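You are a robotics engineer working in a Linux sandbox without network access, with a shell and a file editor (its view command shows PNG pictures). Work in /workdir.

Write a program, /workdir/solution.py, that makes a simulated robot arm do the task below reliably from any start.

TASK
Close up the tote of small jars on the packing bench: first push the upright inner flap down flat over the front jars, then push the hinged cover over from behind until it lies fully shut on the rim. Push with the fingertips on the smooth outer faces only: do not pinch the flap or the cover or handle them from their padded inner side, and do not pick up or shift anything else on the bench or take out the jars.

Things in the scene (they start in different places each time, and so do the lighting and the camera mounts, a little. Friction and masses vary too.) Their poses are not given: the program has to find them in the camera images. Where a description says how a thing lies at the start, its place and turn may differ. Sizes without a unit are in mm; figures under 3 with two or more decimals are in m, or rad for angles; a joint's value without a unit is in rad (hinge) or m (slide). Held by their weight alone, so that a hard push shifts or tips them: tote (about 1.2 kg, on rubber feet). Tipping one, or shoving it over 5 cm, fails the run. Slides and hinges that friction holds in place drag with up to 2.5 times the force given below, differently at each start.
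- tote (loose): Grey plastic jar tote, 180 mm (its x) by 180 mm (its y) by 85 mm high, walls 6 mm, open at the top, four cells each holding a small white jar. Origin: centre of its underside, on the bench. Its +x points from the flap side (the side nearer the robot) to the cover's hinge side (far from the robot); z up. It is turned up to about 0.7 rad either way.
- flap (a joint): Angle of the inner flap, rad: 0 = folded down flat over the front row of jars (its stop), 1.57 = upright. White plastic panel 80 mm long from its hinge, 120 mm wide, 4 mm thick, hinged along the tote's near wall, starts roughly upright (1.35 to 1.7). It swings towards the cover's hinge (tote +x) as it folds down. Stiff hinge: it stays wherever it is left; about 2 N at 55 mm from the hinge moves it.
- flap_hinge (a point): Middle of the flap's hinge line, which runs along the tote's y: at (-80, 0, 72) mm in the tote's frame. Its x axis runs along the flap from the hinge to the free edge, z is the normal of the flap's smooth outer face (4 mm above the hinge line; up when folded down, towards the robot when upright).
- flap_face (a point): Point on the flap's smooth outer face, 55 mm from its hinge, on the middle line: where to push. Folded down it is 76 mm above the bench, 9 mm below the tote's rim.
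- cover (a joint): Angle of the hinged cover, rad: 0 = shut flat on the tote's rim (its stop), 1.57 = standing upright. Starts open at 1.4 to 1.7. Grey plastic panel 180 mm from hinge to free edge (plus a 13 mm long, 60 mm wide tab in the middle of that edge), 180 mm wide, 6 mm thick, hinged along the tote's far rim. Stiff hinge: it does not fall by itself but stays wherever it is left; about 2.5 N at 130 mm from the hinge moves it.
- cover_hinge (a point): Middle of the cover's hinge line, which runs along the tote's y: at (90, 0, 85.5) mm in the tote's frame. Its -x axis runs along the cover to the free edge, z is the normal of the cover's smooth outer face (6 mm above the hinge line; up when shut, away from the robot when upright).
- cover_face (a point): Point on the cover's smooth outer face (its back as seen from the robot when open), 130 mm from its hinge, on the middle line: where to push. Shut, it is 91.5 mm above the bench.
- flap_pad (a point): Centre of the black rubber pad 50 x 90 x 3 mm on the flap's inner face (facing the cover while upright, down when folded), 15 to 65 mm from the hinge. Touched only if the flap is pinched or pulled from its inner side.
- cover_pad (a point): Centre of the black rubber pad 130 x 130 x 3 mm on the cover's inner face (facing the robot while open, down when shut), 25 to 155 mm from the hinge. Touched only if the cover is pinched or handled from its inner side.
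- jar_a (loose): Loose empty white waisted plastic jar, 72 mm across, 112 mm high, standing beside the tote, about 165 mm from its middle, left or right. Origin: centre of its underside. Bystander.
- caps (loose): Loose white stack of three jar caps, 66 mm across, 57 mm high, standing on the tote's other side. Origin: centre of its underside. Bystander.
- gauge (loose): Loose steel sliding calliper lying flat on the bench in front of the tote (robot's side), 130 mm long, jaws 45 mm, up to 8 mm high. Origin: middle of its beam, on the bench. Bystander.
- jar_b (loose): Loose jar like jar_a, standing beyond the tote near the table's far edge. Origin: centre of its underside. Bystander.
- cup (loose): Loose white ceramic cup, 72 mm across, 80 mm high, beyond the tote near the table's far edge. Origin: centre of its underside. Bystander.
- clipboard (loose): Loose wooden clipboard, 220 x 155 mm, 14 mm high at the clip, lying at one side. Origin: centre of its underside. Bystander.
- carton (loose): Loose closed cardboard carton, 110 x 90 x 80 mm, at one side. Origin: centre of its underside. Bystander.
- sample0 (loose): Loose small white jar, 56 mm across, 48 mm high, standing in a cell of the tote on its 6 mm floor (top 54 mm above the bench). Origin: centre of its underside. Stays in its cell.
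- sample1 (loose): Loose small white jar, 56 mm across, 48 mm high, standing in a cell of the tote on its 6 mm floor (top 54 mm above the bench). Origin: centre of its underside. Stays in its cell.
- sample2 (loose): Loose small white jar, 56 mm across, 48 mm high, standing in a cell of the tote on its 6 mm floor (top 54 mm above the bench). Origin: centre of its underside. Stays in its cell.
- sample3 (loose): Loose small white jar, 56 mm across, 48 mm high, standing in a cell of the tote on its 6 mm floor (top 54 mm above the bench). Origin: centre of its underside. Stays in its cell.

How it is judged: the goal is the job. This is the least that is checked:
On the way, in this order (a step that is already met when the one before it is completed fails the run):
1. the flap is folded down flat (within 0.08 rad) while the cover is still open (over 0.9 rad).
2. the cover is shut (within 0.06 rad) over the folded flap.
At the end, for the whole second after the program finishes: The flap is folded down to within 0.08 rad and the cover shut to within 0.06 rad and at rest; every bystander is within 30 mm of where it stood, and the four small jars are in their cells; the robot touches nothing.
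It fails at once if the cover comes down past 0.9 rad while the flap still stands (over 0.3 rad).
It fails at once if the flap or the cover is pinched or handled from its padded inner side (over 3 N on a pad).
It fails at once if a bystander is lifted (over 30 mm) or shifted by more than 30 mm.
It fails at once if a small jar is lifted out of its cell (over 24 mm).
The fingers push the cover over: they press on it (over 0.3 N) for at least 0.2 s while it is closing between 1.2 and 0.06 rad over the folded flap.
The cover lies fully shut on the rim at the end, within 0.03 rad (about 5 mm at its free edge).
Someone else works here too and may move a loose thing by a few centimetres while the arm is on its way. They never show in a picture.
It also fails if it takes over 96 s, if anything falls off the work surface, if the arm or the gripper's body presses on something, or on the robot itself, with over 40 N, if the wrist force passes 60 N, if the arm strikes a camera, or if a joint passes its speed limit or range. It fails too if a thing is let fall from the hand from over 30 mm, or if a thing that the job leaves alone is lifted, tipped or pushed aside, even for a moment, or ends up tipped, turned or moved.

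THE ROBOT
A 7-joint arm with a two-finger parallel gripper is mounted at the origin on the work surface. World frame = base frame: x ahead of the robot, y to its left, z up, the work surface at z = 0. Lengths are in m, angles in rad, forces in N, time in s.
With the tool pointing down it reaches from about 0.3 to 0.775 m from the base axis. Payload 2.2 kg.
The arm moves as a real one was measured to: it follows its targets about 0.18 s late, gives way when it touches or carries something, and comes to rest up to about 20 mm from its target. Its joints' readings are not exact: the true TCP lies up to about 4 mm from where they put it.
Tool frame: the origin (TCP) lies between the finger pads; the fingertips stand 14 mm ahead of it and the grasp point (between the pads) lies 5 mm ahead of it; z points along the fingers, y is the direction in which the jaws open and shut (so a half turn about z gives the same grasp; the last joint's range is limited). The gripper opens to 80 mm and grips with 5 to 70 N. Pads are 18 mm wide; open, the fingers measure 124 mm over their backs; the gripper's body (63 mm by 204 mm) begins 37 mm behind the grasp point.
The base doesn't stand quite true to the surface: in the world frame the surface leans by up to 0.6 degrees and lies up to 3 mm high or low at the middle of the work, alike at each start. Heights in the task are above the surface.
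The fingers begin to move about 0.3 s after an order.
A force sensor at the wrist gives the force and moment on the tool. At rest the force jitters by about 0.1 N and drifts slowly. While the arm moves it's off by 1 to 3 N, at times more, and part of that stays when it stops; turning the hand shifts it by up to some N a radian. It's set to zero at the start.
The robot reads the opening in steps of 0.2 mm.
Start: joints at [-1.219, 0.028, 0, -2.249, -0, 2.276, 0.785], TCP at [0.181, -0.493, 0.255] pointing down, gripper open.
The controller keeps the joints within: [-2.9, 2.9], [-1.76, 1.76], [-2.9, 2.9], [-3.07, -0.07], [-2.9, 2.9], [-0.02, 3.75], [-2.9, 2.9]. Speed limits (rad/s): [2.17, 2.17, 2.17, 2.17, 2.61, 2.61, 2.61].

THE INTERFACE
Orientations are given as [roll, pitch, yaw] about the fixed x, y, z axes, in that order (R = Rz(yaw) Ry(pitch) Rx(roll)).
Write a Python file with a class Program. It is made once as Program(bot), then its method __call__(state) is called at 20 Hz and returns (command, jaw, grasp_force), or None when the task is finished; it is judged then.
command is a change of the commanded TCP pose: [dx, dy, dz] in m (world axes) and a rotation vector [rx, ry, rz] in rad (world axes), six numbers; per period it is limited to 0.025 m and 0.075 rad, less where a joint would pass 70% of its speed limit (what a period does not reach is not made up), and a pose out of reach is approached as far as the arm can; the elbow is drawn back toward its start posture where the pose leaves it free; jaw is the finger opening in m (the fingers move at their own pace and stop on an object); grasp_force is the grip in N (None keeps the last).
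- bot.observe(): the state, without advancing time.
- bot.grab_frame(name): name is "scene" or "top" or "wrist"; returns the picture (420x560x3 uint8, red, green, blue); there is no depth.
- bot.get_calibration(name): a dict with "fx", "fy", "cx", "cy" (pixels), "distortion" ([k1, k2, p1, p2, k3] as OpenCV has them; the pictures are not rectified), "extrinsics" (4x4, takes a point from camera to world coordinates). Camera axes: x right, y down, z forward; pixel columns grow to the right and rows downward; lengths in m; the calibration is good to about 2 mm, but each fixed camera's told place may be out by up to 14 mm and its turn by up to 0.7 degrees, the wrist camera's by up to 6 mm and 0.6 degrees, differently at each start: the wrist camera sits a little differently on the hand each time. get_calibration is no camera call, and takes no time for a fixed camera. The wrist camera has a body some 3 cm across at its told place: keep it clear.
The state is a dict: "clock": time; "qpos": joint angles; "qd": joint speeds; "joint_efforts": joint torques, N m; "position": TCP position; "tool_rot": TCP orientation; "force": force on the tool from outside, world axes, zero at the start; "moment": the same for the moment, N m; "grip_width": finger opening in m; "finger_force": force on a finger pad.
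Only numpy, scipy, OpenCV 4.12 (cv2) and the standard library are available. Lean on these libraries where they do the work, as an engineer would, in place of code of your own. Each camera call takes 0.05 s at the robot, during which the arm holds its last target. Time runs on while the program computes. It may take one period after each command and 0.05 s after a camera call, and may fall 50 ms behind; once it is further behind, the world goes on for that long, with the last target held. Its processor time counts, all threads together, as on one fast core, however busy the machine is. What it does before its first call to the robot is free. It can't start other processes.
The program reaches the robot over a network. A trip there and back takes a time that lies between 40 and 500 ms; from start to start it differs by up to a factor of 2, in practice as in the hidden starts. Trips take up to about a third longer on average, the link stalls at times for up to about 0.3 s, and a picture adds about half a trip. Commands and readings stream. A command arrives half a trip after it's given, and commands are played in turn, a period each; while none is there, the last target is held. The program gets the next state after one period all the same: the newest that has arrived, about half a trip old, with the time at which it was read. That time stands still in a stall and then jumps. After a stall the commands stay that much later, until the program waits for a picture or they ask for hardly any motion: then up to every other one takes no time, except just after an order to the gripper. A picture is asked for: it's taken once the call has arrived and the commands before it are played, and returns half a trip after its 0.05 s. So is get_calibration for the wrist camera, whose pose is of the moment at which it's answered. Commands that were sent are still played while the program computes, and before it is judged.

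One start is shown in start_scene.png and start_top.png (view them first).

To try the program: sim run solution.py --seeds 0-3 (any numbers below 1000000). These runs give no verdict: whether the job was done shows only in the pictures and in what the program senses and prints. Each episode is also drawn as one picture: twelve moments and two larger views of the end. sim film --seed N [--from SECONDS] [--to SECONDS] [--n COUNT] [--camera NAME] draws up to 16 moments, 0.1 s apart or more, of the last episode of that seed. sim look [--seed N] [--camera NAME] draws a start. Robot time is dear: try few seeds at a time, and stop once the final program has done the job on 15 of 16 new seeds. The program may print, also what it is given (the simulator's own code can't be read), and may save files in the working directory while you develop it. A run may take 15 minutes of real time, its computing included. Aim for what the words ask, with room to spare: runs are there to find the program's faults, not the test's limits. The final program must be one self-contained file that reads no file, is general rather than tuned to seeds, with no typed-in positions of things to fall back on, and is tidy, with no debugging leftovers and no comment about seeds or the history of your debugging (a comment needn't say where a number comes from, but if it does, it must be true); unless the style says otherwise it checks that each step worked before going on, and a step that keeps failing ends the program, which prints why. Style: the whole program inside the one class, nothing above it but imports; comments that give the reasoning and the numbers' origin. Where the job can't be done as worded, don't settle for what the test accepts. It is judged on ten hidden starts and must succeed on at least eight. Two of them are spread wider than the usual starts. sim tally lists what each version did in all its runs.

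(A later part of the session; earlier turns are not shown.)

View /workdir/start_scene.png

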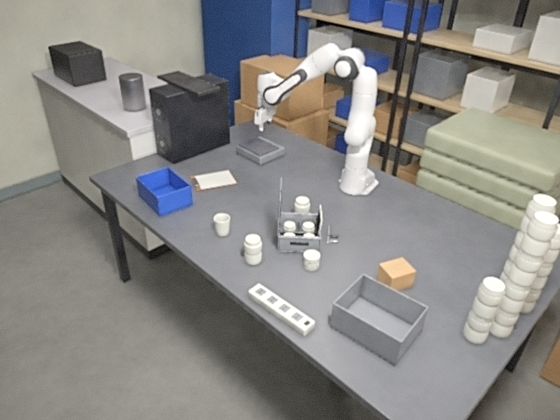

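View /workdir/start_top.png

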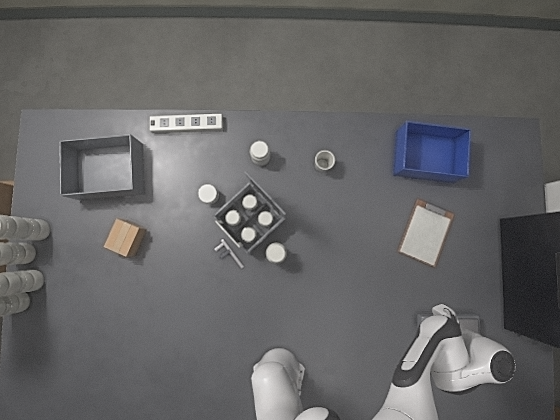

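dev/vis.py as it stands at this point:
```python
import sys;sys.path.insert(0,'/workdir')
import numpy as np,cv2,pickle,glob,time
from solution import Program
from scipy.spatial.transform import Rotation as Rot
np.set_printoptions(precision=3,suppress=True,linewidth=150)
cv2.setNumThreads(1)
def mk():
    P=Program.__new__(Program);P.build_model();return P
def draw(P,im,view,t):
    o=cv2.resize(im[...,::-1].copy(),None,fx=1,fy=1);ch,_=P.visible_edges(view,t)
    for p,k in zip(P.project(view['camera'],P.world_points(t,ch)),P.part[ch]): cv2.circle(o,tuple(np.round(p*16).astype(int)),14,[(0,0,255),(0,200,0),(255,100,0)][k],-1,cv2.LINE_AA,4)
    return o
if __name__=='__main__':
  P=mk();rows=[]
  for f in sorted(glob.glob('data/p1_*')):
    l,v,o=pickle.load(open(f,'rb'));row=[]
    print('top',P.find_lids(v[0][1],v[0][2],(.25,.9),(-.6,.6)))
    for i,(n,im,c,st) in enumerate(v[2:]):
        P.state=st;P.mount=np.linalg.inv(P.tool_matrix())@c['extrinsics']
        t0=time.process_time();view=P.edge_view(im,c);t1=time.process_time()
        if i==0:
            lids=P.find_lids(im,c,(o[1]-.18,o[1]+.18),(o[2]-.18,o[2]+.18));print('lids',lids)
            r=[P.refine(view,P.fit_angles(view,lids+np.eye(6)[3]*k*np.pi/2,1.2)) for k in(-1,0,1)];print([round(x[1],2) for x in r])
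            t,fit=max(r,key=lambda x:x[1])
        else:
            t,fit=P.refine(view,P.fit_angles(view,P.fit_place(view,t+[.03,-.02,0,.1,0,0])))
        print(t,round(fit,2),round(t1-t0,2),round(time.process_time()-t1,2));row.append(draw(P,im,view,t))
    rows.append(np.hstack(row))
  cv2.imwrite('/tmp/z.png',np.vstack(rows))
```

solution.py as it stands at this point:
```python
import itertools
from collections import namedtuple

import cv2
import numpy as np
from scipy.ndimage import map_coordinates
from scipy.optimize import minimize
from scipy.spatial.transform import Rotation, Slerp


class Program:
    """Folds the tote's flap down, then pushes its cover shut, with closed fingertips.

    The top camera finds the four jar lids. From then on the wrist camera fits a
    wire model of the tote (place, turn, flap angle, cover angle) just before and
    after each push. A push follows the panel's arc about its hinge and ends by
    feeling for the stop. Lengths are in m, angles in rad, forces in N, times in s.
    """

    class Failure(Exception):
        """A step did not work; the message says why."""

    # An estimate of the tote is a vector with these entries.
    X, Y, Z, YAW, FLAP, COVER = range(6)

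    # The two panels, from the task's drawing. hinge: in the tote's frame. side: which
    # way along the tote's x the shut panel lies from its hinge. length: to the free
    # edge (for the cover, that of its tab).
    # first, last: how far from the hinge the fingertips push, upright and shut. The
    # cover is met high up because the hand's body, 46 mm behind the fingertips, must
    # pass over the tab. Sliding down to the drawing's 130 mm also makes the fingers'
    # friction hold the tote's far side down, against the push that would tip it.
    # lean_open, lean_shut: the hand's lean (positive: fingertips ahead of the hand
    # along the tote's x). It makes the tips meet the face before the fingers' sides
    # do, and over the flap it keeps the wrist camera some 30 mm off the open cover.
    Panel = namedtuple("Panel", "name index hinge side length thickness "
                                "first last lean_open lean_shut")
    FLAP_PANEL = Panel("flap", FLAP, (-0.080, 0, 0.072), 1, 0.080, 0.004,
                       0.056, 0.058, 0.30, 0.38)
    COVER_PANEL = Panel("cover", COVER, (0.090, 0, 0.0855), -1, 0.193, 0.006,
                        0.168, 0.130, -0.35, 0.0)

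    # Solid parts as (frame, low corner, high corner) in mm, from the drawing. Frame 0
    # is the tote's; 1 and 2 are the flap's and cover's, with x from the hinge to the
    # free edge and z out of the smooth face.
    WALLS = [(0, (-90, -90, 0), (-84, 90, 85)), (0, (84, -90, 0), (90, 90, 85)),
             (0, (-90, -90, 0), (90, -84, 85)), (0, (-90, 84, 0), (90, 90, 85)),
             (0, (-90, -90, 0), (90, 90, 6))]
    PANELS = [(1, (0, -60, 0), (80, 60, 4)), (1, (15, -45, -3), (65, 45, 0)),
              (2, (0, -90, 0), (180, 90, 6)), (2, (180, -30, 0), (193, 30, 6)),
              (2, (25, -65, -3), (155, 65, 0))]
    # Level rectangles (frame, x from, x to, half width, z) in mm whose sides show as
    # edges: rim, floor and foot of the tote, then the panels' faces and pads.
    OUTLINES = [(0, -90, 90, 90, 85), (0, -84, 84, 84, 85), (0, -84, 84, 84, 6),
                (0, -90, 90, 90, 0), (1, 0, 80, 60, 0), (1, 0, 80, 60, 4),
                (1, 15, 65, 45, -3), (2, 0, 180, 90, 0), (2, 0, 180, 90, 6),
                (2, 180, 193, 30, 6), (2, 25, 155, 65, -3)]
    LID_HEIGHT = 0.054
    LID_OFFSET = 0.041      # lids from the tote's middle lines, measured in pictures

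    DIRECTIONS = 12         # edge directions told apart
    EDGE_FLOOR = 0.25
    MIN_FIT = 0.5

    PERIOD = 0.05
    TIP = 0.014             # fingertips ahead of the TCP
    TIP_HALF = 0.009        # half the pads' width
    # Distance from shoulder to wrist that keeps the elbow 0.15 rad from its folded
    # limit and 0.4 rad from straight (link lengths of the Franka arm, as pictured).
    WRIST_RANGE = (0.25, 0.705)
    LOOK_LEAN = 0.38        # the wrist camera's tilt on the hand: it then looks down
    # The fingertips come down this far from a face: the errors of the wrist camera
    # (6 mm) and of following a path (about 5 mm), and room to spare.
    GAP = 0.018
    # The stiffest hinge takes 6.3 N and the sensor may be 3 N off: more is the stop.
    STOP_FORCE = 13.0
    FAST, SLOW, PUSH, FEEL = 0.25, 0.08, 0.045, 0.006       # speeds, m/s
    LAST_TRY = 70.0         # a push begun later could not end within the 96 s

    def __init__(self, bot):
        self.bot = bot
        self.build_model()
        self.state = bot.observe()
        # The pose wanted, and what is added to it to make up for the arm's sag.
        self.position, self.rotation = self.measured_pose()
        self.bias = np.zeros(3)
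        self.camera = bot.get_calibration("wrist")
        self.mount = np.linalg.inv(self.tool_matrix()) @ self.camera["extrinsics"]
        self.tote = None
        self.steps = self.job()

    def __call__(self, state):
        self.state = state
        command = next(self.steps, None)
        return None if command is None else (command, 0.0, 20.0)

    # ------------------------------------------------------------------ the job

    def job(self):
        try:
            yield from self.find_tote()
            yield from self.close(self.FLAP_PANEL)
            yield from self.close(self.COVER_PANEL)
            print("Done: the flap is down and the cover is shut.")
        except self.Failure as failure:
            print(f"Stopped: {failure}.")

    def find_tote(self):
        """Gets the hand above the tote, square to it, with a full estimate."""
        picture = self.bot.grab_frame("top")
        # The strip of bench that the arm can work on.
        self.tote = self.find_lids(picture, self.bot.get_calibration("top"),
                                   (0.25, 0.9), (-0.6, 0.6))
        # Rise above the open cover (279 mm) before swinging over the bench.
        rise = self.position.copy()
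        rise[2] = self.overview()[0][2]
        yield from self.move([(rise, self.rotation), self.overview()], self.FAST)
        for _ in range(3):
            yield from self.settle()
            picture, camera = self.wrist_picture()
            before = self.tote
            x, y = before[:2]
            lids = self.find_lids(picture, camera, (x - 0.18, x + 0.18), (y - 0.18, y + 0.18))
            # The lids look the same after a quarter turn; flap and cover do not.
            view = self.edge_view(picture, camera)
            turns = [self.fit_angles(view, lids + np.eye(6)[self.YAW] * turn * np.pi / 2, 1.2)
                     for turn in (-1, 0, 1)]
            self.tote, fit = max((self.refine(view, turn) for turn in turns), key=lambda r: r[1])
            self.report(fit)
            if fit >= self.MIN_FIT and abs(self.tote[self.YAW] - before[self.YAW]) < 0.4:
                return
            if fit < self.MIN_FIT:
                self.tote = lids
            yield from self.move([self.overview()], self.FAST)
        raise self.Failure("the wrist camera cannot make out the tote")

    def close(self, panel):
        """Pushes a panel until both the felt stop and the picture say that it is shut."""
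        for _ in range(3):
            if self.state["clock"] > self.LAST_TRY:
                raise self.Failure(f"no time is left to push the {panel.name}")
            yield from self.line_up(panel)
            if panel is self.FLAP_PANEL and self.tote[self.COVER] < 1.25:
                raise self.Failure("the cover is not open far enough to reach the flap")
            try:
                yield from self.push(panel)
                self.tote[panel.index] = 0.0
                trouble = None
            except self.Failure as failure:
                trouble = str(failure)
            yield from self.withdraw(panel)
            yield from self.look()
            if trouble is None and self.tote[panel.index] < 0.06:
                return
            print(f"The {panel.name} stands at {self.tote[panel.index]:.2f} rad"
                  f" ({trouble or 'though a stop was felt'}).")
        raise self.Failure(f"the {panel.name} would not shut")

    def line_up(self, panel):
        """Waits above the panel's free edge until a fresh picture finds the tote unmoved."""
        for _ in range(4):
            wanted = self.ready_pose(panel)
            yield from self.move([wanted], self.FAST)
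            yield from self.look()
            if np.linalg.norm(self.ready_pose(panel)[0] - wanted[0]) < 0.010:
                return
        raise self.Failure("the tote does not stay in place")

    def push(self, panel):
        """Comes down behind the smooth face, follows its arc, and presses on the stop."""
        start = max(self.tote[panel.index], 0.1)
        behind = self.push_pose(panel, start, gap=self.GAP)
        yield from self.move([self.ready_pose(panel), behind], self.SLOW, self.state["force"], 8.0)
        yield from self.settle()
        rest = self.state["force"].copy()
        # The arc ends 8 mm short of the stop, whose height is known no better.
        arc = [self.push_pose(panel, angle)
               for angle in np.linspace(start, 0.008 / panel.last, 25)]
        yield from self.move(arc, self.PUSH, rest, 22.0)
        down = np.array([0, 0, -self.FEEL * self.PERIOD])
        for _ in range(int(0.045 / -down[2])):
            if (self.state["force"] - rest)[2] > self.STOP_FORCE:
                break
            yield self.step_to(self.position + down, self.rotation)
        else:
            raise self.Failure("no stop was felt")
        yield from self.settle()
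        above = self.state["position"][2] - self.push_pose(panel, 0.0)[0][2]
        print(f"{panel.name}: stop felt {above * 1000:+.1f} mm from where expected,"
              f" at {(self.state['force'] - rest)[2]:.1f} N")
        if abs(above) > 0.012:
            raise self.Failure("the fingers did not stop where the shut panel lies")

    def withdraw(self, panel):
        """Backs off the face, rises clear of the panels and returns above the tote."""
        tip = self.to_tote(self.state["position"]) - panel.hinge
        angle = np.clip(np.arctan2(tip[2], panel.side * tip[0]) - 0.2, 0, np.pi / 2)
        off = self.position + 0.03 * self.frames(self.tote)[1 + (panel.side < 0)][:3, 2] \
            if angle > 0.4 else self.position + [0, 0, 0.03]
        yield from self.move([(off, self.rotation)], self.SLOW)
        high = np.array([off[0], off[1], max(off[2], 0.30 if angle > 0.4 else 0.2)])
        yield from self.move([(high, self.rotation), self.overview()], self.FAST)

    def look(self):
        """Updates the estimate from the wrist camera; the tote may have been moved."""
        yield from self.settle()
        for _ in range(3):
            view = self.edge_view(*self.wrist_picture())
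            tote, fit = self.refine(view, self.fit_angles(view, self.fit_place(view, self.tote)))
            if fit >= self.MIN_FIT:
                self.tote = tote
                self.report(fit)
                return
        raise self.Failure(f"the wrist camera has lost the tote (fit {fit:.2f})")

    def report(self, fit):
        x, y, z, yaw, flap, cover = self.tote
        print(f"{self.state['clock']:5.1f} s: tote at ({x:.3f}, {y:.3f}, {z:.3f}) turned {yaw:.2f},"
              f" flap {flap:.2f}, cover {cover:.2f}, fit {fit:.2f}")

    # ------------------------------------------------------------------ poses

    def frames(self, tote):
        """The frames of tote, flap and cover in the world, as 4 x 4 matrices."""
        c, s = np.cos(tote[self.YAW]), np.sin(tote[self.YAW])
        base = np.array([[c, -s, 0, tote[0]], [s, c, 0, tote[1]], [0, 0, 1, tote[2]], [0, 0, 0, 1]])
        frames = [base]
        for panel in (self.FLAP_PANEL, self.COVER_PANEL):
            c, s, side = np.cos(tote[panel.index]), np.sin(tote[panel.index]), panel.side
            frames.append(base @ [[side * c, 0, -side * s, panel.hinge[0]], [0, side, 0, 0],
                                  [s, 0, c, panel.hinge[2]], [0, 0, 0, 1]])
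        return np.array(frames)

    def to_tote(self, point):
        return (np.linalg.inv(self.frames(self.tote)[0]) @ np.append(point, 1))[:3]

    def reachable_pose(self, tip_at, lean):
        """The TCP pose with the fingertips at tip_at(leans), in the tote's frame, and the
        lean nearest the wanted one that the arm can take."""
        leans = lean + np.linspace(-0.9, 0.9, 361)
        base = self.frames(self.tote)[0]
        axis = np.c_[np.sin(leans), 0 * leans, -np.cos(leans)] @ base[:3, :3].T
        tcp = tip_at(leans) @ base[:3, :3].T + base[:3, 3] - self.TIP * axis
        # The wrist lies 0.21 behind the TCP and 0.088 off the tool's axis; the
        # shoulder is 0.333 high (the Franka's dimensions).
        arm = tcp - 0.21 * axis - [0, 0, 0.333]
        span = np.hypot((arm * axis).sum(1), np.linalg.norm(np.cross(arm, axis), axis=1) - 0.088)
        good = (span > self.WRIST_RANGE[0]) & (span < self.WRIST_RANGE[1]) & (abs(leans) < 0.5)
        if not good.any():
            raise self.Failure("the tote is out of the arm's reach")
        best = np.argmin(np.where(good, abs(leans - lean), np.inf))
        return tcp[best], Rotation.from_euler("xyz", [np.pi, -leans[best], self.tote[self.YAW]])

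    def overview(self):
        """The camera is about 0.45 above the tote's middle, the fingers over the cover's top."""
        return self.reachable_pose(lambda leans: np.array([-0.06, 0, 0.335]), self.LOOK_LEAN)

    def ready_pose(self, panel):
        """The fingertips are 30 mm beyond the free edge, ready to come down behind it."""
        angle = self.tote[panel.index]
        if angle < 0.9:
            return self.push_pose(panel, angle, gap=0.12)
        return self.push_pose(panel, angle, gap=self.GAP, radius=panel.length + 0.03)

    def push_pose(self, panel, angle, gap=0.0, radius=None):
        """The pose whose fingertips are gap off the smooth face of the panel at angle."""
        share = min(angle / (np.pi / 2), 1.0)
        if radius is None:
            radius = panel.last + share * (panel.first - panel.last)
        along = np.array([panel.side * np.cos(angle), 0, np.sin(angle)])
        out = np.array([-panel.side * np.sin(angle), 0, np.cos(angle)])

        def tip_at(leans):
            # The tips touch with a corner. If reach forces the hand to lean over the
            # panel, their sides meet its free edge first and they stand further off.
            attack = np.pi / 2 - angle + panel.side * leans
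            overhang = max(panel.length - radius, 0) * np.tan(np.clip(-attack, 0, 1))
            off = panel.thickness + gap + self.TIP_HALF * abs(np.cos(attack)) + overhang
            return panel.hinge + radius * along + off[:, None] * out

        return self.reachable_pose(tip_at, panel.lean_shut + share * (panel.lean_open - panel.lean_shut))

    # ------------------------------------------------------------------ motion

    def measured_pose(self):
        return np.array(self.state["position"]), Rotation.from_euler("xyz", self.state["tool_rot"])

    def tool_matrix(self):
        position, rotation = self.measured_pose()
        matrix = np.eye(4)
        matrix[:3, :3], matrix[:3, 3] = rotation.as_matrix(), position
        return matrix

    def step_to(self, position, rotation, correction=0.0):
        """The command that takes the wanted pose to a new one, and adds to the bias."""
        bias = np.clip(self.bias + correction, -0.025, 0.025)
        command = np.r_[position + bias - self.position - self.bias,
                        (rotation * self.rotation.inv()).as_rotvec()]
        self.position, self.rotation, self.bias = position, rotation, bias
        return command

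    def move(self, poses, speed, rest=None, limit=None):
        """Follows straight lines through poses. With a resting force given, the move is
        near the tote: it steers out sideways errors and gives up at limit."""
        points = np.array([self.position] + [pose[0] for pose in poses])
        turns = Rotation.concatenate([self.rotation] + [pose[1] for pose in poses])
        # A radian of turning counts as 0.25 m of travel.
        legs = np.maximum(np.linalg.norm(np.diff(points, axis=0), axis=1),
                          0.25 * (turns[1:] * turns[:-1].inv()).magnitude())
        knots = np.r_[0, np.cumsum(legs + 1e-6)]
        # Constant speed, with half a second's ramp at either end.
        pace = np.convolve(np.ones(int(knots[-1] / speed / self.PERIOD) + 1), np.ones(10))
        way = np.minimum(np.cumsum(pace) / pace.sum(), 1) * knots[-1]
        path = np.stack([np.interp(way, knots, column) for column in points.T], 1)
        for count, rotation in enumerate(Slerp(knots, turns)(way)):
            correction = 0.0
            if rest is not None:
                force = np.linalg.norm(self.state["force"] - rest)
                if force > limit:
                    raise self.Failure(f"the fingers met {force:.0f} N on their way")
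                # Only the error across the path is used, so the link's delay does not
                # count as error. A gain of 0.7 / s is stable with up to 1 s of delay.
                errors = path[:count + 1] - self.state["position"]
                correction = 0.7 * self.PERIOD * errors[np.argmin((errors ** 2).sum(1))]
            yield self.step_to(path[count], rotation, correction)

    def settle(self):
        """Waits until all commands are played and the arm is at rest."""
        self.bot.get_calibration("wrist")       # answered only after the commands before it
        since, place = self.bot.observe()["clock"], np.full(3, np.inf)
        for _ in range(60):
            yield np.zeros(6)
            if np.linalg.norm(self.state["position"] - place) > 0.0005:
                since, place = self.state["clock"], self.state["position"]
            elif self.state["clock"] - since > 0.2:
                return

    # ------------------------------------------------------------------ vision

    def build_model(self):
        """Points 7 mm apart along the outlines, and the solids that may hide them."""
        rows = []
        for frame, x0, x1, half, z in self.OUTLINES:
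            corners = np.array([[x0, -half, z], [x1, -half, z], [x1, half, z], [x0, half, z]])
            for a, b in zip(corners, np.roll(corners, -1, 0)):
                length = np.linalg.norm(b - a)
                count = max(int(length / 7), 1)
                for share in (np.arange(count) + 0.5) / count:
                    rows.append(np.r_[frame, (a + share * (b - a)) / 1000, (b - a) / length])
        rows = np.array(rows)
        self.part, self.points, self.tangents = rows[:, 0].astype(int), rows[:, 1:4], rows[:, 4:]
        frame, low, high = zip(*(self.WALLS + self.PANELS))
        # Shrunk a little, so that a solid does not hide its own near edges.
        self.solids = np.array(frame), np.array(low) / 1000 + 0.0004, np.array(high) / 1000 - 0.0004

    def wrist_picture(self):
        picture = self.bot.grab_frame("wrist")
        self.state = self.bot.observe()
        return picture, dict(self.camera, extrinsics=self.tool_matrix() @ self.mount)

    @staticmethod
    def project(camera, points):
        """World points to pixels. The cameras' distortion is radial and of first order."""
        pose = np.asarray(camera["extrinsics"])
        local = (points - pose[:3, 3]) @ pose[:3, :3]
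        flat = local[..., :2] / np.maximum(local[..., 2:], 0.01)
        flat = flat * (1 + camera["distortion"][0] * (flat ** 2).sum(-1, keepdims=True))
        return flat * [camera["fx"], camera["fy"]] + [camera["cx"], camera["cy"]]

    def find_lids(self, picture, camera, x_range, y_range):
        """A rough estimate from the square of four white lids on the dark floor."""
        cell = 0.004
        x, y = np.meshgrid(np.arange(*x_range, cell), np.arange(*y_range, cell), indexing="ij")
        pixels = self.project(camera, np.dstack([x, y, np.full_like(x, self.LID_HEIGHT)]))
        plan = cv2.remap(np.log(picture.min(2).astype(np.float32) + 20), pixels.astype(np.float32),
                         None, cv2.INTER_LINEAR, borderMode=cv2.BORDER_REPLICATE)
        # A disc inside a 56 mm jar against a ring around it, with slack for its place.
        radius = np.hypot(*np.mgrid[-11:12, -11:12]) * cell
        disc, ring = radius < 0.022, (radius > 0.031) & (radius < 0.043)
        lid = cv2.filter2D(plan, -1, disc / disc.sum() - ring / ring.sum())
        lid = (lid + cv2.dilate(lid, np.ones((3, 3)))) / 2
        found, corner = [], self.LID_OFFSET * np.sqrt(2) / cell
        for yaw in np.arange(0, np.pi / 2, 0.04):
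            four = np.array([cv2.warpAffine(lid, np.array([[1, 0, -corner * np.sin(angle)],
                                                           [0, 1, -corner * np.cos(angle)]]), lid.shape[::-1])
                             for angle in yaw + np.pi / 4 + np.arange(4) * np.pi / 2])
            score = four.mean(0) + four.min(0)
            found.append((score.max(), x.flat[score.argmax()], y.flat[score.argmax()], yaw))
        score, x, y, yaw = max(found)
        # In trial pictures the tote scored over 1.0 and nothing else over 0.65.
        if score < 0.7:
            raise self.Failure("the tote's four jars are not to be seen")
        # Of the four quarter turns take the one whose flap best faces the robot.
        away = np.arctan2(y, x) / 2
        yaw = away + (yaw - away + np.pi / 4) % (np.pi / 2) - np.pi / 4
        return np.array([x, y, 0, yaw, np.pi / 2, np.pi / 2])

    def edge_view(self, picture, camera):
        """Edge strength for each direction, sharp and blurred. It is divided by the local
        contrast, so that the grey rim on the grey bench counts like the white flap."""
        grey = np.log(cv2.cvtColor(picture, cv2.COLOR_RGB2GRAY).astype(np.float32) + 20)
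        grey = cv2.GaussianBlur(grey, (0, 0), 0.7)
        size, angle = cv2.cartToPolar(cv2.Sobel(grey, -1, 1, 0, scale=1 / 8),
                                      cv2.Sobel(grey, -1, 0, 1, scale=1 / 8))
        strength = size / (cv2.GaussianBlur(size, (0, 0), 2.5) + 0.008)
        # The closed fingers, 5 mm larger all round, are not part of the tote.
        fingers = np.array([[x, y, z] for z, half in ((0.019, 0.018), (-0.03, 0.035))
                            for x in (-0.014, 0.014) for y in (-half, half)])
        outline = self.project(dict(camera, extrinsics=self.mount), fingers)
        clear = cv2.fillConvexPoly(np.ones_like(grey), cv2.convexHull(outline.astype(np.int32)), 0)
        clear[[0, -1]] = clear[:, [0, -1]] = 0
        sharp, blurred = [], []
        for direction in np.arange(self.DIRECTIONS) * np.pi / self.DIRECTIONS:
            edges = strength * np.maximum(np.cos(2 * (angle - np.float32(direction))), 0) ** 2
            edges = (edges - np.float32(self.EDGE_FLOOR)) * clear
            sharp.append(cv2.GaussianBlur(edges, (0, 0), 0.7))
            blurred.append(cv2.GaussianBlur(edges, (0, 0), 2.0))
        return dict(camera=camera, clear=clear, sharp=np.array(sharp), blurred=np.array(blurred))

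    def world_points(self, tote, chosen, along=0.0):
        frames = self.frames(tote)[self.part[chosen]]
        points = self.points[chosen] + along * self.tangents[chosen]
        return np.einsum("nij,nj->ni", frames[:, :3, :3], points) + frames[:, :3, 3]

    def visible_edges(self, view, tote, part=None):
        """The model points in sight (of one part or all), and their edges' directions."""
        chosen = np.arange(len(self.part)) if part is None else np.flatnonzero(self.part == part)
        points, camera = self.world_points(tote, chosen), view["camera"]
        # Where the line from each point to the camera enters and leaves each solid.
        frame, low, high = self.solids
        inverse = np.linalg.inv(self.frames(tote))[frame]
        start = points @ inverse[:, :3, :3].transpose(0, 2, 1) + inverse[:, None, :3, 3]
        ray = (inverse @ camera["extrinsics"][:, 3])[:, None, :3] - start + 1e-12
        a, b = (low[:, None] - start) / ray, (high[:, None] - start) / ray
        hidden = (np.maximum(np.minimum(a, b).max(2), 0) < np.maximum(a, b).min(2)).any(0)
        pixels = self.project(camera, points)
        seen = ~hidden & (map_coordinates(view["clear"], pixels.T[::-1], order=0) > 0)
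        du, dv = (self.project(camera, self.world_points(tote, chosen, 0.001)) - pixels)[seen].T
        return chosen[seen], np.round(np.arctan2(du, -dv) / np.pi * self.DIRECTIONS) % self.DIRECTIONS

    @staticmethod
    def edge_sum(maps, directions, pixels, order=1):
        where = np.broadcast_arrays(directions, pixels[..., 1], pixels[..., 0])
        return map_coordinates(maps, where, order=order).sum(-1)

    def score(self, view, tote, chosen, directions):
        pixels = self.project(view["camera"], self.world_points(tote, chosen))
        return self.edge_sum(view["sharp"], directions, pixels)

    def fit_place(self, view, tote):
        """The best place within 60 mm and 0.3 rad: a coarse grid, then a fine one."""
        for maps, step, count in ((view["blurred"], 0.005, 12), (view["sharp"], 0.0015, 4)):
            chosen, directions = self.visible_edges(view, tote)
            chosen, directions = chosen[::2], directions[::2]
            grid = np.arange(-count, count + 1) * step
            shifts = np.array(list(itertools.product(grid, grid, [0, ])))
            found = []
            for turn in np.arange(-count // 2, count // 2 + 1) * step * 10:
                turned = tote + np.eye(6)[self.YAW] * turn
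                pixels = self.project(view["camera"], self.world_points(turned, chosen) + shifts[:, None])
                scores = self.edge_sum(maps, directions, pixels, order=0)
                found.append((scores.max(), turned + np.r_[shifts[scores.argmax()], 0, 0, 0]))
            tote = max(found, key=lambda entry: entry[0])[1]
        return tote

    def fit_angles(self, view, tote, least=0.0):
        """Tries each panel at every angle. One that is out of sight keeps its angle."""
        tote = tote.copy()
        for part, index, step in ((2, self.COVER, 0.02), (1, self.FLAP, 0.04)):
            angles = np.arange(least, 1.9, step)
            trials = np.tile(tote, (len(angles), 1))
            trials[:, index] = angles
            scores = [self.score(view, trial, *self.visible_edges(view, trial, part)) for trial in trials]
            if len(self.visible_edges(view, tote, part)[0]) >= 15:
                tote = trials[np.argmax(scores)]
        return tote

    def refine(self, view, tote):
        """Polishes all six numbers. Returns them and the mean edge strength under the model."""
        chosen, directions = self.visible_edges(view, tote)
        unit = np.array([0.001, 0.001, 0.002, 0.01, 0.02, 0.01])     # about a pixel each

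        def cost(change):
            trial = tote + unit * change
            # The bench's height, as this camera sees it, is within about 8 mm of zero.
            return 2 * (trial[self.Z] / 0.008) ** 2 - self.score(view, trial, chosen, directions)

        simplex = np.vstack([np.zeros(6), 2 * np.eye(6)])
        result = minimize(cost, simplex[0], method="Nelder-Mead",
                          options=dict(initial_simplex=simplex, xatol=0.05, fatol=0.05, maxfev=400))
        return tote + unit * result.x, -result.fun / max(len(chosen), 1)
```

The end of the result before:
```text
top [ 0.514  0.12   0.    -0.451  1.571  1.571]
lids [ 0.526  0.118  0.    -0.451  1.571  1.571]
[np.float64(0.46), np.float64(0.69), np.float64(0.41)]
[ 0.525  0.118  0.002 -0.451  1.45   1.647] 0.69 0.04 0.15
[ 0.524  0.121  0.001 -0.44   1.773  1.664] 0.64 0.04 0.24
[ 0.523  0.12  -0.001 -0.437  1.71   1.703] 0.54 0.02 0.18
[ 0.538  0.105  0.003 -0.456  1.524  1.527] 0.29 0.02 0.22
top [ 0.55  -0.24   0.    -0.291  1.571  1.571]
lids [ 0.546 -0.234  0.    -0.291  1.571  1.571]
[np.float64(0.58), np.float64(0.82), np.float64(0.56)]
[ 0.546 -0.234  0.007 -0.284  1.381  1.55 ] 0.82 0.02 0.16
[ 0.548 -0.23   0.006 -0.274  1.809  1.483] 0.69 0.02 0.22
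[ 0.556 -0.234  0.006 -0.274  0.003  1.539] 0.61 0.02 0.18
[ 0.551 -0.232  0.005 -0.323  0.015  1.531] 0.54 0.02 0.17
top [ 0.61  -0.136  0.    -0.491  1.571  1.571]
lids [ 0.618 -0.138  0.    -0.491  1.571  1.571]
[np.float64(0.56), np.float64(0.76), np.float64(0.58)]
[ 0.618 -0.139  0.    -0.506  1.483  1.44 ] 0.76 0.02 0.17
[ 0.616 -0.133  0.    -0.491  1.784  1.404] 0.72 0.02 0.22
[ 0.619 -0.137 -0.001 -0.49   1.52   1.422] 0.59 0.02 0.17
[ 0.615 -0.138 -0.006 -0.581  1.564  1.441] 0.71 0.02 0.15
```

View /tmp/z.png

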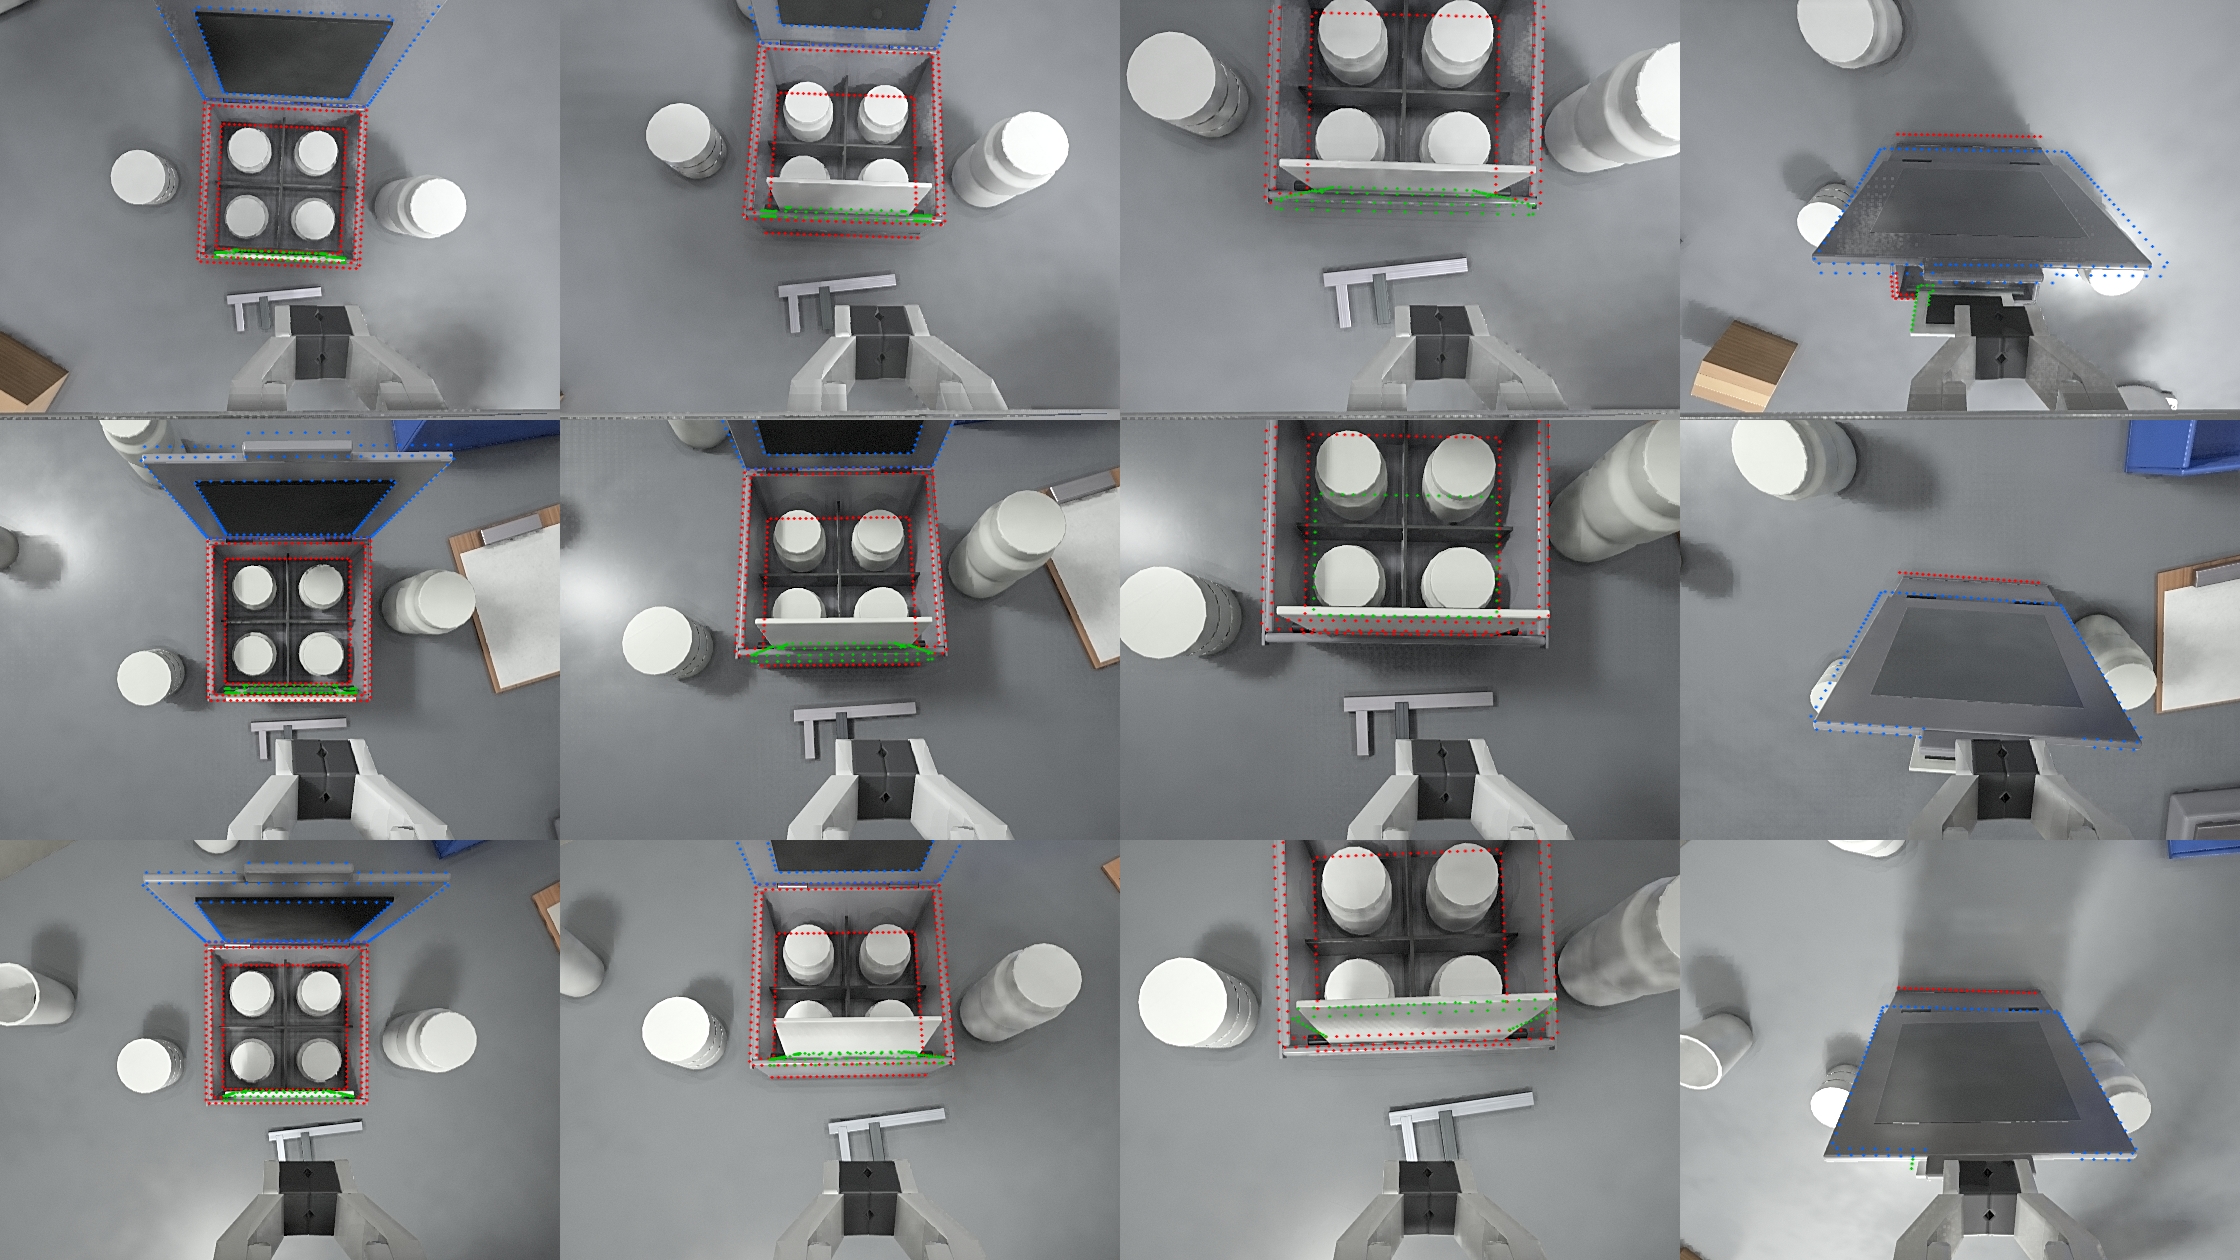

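```bash
cd /workdir; python3 - <<'E'
s=open('solution.py').read()
i=s.index("    def edge_view(self");
s=s[:i]+'''    def edge_view(self, picture, camera):
        """For each direction, every pixel's distance to the nearest edge of that direction."""
        grey = cv2.cvtColor(picture, cv2.COLOR_RGB2GRAY).astype(np.float32)
        grey = cv2.GaussianBlur(grey, (0, 0), 0.9)
        du, dv = cv2.Sobel(grey, -1, 1, 0), cv2.Sobel(grey, -1, 0, 1)
        # Thresholds just over the pictures' noise: the grey rim is faint on the grey bench.
        edges = cv2.Canny(du.astype(np.int16), dv.astype(np.int16), 10, 22, L2gradient=True) > 0
        rows, columns = np.nonzero(edges)
        angles = np.arctan2(dv[edges], du[edges])
        distances = []
        for direction in np.arange(self.DIRECTIONS) * np.pi / self.DIRECTIONS:
            alike = abs(np.sin(angles - direction)) < 0.3
            blank = np.ones(grey.shape, np.uint8)
            blank[rows[alike], columns[alike]] = 0
            distances.append(cv2.distanceTransform(blank, cv2.DIST_L2, 3))
        # The closed fingers, with some 5 mm around them, hide what lies behind.
        fingers = np.array([[x, y, z] for z, half in ((0.017, 0.018), (-0.03, 0.035))
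                            for x in (-0.013, 0.013) for y in (-half, half)])
        outline = self.project(dict(camera, extrinsics=self.mount), fingers)
        clear = cv2.fillConvexPoly(np.ones_like(grey), cv2.convexHull(outline.astype(np.int32)), 0)
        return dict(camera=camera, clear=clear, distances=np.array(distances))

    def world_points(self, tote, chosen, along=0.0):
        frames = self.frames(tote)[self.part[chosen]]
        points = self.points[chosen] + along * self.tangents[chosen]
        return np.einsum("nij,nj->ni", frames[:, :3, :3], points) + frames[:, :3, 3]

    def visible_edges(self, view, tote, part=None):
        """The model points in sight (of one part or all), each with the direction of its
        edge in the picture and the pixels per metre at its distance."""
        chosen = np.arange(len(self.part)) if part is None else np.flatnonzero(self.part == part)
        points, camera = self.world_points(tote, chosen), view["camera"]
        # Where the line from each point to the camera enters and leaves each solid.
        frame, low, high = self.solids
        inverse = np.linalg.inv(self.frames(tote))[frame]
        start = points @ inverse[:, :3, :3].transpose(0, 2, 1) + inverse[:, None, :3, 3]
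        ray = (inverse @ camera["extrinsics"][:, 3])[:, None, :3] - start + 1e-12
        a, b = (low[:, None] - start) / ray, (high[:, None] - start) / ray
        hidden = (np.maximum(np.minimum(a, b).max(2), 0) < np.maximum(a, b).min(2)).any(0)
        pixels = self.project(camera, points)
        seen = np.flatnonzero(~hidden & (map_coordinates(view["clear"], pixels.T[::-1], order=0) > 0))
        du, dv = (self.project(camera, self.world_points(tote, chosen, 0.001)) - pixels).T
        directions = np.round(np.arctan2(du, -dv) / np.pi * self.DIRECTIONS) % self.DIRECTIONS
        # Points that fall together count once, or a panel seen edge-on would fit any line.
        cells = np.c_[directions, pixels // 5] @ [1, 100, 100000]
        seen = seen[np.unique(cells[seen], return_index=True)[1]]
        scale = camera["fx"] / np.linalg.norm(points[seen] - camera["extrinsics"][:3, 3], axis=1)
        return chosen[seen], directions[seen], scale

    def matches(self, view, points, directions, scale, slack):
        """Near 1 for each point within slack (m) and a pixel of a like edge, else near 0."""
        pixels = self.project(view["camera"], points)
        where = np.broadcast_arrays(directions, pixels[..., 1], pixels[..., 0])
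        distance = map_coordinates(view["distances"], where, order=int(points.ndim == 2), cval=99)
        return 1 / (1 + (distance / (1 + slack * scale)) ** 2)

    def fit_place(self, view, tote):
        """The best place within 60 mm and 0.3 rad: a coarse grid, then a fine one."""
        for step, count in ((0.005, 12), (0.002, 4)):
            chosen, directions, scale = (column[::3] for column in self.visible_edges(view, tote))
            grid = np.arange(-count, count + 1) * step
            shifts = np.array(list(itertools.product(grid, grid, [0])))
            found = []
            for turn in grid[::2] * 5:
                turned = tote + np.eye(6)[self.YAW] * turn
                points = self.world_points(turned, chosen) + shifts[:, None]
                scores = self.matches(view, points, directions, scale, step / 2).sum(1)
                found.append((scores.max(), turned + np.r_[shifts[scores.argmax()], 0, 0, 0]))
            tote = max(found, key=lambda entry: entry[0])[1]
        return tote

    def fit_angle(self, view, tote, panel, least=0.0):
        """Tries a panel at every angle, in steps of 3 mm at its free edge."""
        found = []
        for angle in np.arange(least, 1.9, 0.003 / panel.length):
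            trial = tote.copy()
            trial[panel.index] = angle
            chosen, directions, scale = self.visible_edges(view, trial, panel.part)
            matches = self.matches(view, self.world_points(trial, chosen), directions, scale, 0.001)
            found.append(((matches - self.CHANCE).sum(), trial))
        return max(found, key=lambda entry: entry[0])[1]

    def refine(self, view, tote, free):
        """Polishes the first free numbers. Returns the estimate and the share of the
        model's edges that the picture bears out."""
        # Units that move the picture by about a pixel each.
        units = np.diag([0.001, 0.001, 0.002, 0.01, 0.02, 0.01])[:free]
        simplex = np.vstack([np.zeros(free), 2 * np.eye(free)])
        for slack in (0.002, 0.0005):
            chosen, directions, scale = self.visible_edges(view, tote)

            def misfit(change):
                trial = tote + change @ units
                points = self.world_points(trial, chosen)
                # The bench, as this camera sees it, lies within about 8 mm of z = 0.
                return 2 * (trial[self.Z] / 0.008) ** 2 - self.matches(view, points, directions, scale, slack).sum()

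            best = minimize(misfit, simplex[0], method="Nelder-Mead",
                            options=dict(initial_simplex=simplex, xatol=0.1, fatol=0.1, maxfev=300))
            tote = tote + best.x @ units
        return tote, -best.fun / max(len(chosen), 1)
'''
s=s.replace("Points 7 mm","Points 4 mm").replace("length / 7","length / 4")
s=s.replace('"name index hinge','"name part index hinge').replace('Panel("flap", FLAP','Panel("flap", 1, FLAP').replace('Panel("cover", COVER','Panel("cover", 2, COVER')
s=s.replace("    EDGE_FLOOR = 0.25\n","    CHANCE = 0.45\n")
open('solution.py','w').write(s)
s=open('dev/vis.py').read()
s=s.replace("ch,_=","ch,_,_=").replace("P.refine(view,P.fit_angles(view,lids+np.eye(6)[3]*k*np.pi/2,1.2))","P.refine(view,P.fit_angle(view,P.fit_angle(view,lids+np.eye(6)[3]*k*np.pi/2,P.COVER_PANEL,1.2),P.FLAP_PANEL,1.2),6)")
s=s.replace("t,fit=max(r,key=lambda x:x[1])","t,fit=max(r,key=lambda x:x[1]);T=t")
s=s.replace("P.refine(view,P.fit_angles(view,P.fit_place(view,t+[.03,-.02,0,.1,0,0])))","P.refine(view,P.fit_place(view,T+[.03,-.02,0,.1,0,0]),4);print('   flap',P.fit_angle(view,t,P.FLAP_PANEL)[4],'cover',P.fit_angle(view,t,P.COVER_PANEL)[5])")
s=s.replace("o=cv2.resize(im[...,::-1].copy(),None,fx=1,fy=1);","o=im[...,::-1].copy();o[view['distances'].min(0)==0]=(0,255,255);").replace(",14,",",8,")
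open('dev/vis.py','w').write(s)
E
OMP_NUM_THREADS=1 python3 dev/vis.py
```

View /tmp/z.png

```text
top [ 0.514  0.12   0.    -0.451  1.571  1.571]
lids [ 0.526  0.118  0.    -0.451  1.571  1.571]
[np.float64(0.62), np.float64(0.78), np.float64(0.57)]
[ 0.526  0.117  0.002 -0.453  1.463  1.64 ] 0.78 0.04 0.3
   flap 1.7625 cover 1.6787564766839378
[ 0.523  0.122  0.002 -0.44   1.463  1.64 ] 0.69 0.03 0.32
   flap 1.6875 cover 0.40414507772020725
[ 0.522  0.121 -0.001 -0.438  1.463  1.64 ] 0.67 0.03 0.29
   flap 0.75 cover 1.6476683937823835
[ 0.52   0.118 -0.003 -0.455  1.463  1.64 ] 0.56 0.02 0.31
top [ 0.55  -0.24   0.    -0.291  1.571  1.571]
lids [ 0.546 -0.234  0.    -0.291  1.571  1.571]
[np.float64(0.63), np.float64(0.8), np.float64(0.57)]
[ 0.547 -0.234  0.004 -0.283  1.495  1.533] 0.8 0.03 0.31
   flap 1.875 cover 1.5077720207253886
[ 0.548 -0.23   0.006 -0.275  1.495  1.533] 0.73 0.03 0.33
   flap 1.5 cover 0.0
[ 0.549 -0.232  0.006 -0.275  1.495  1.533] 0.76 0.02 0.3
   flap 0.975 cover 1.538860103626943
[ 0.546 -0.234  0.001 -0.326  1.495  1.533] 0.75 0.03 0.28
top [ 0.61  -0.136  0.    -0.491  1.571  1.571]
lids [ 0.618 -0.138  0.    -0.491  1.571  1.571]
[np.float64(0.64), np.float64(0.76), np.float64(0.57)]
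[ 0.617 -0.139  0.002 -0.503  1.465  1.445] 0.76 0.02 0.32
   flap 1.425 cover 1.4145077720207253
[ 0.616 -0.133 -0.001 -0.491  1.465  1.445] 0.72 0.02 0.31
   flap 1.425 cover 0.8082901554404145
[ 0.616 -0.135 -0.001 -0.491  1.465  1.445] 0.68 0.02 0.3
   flap 1.7249999999999999 cover 1.4455958549222798
[ 0.613 -0.138 -0.004 -0.536  1.465  1.445] 0.77 0.02 0.26
```

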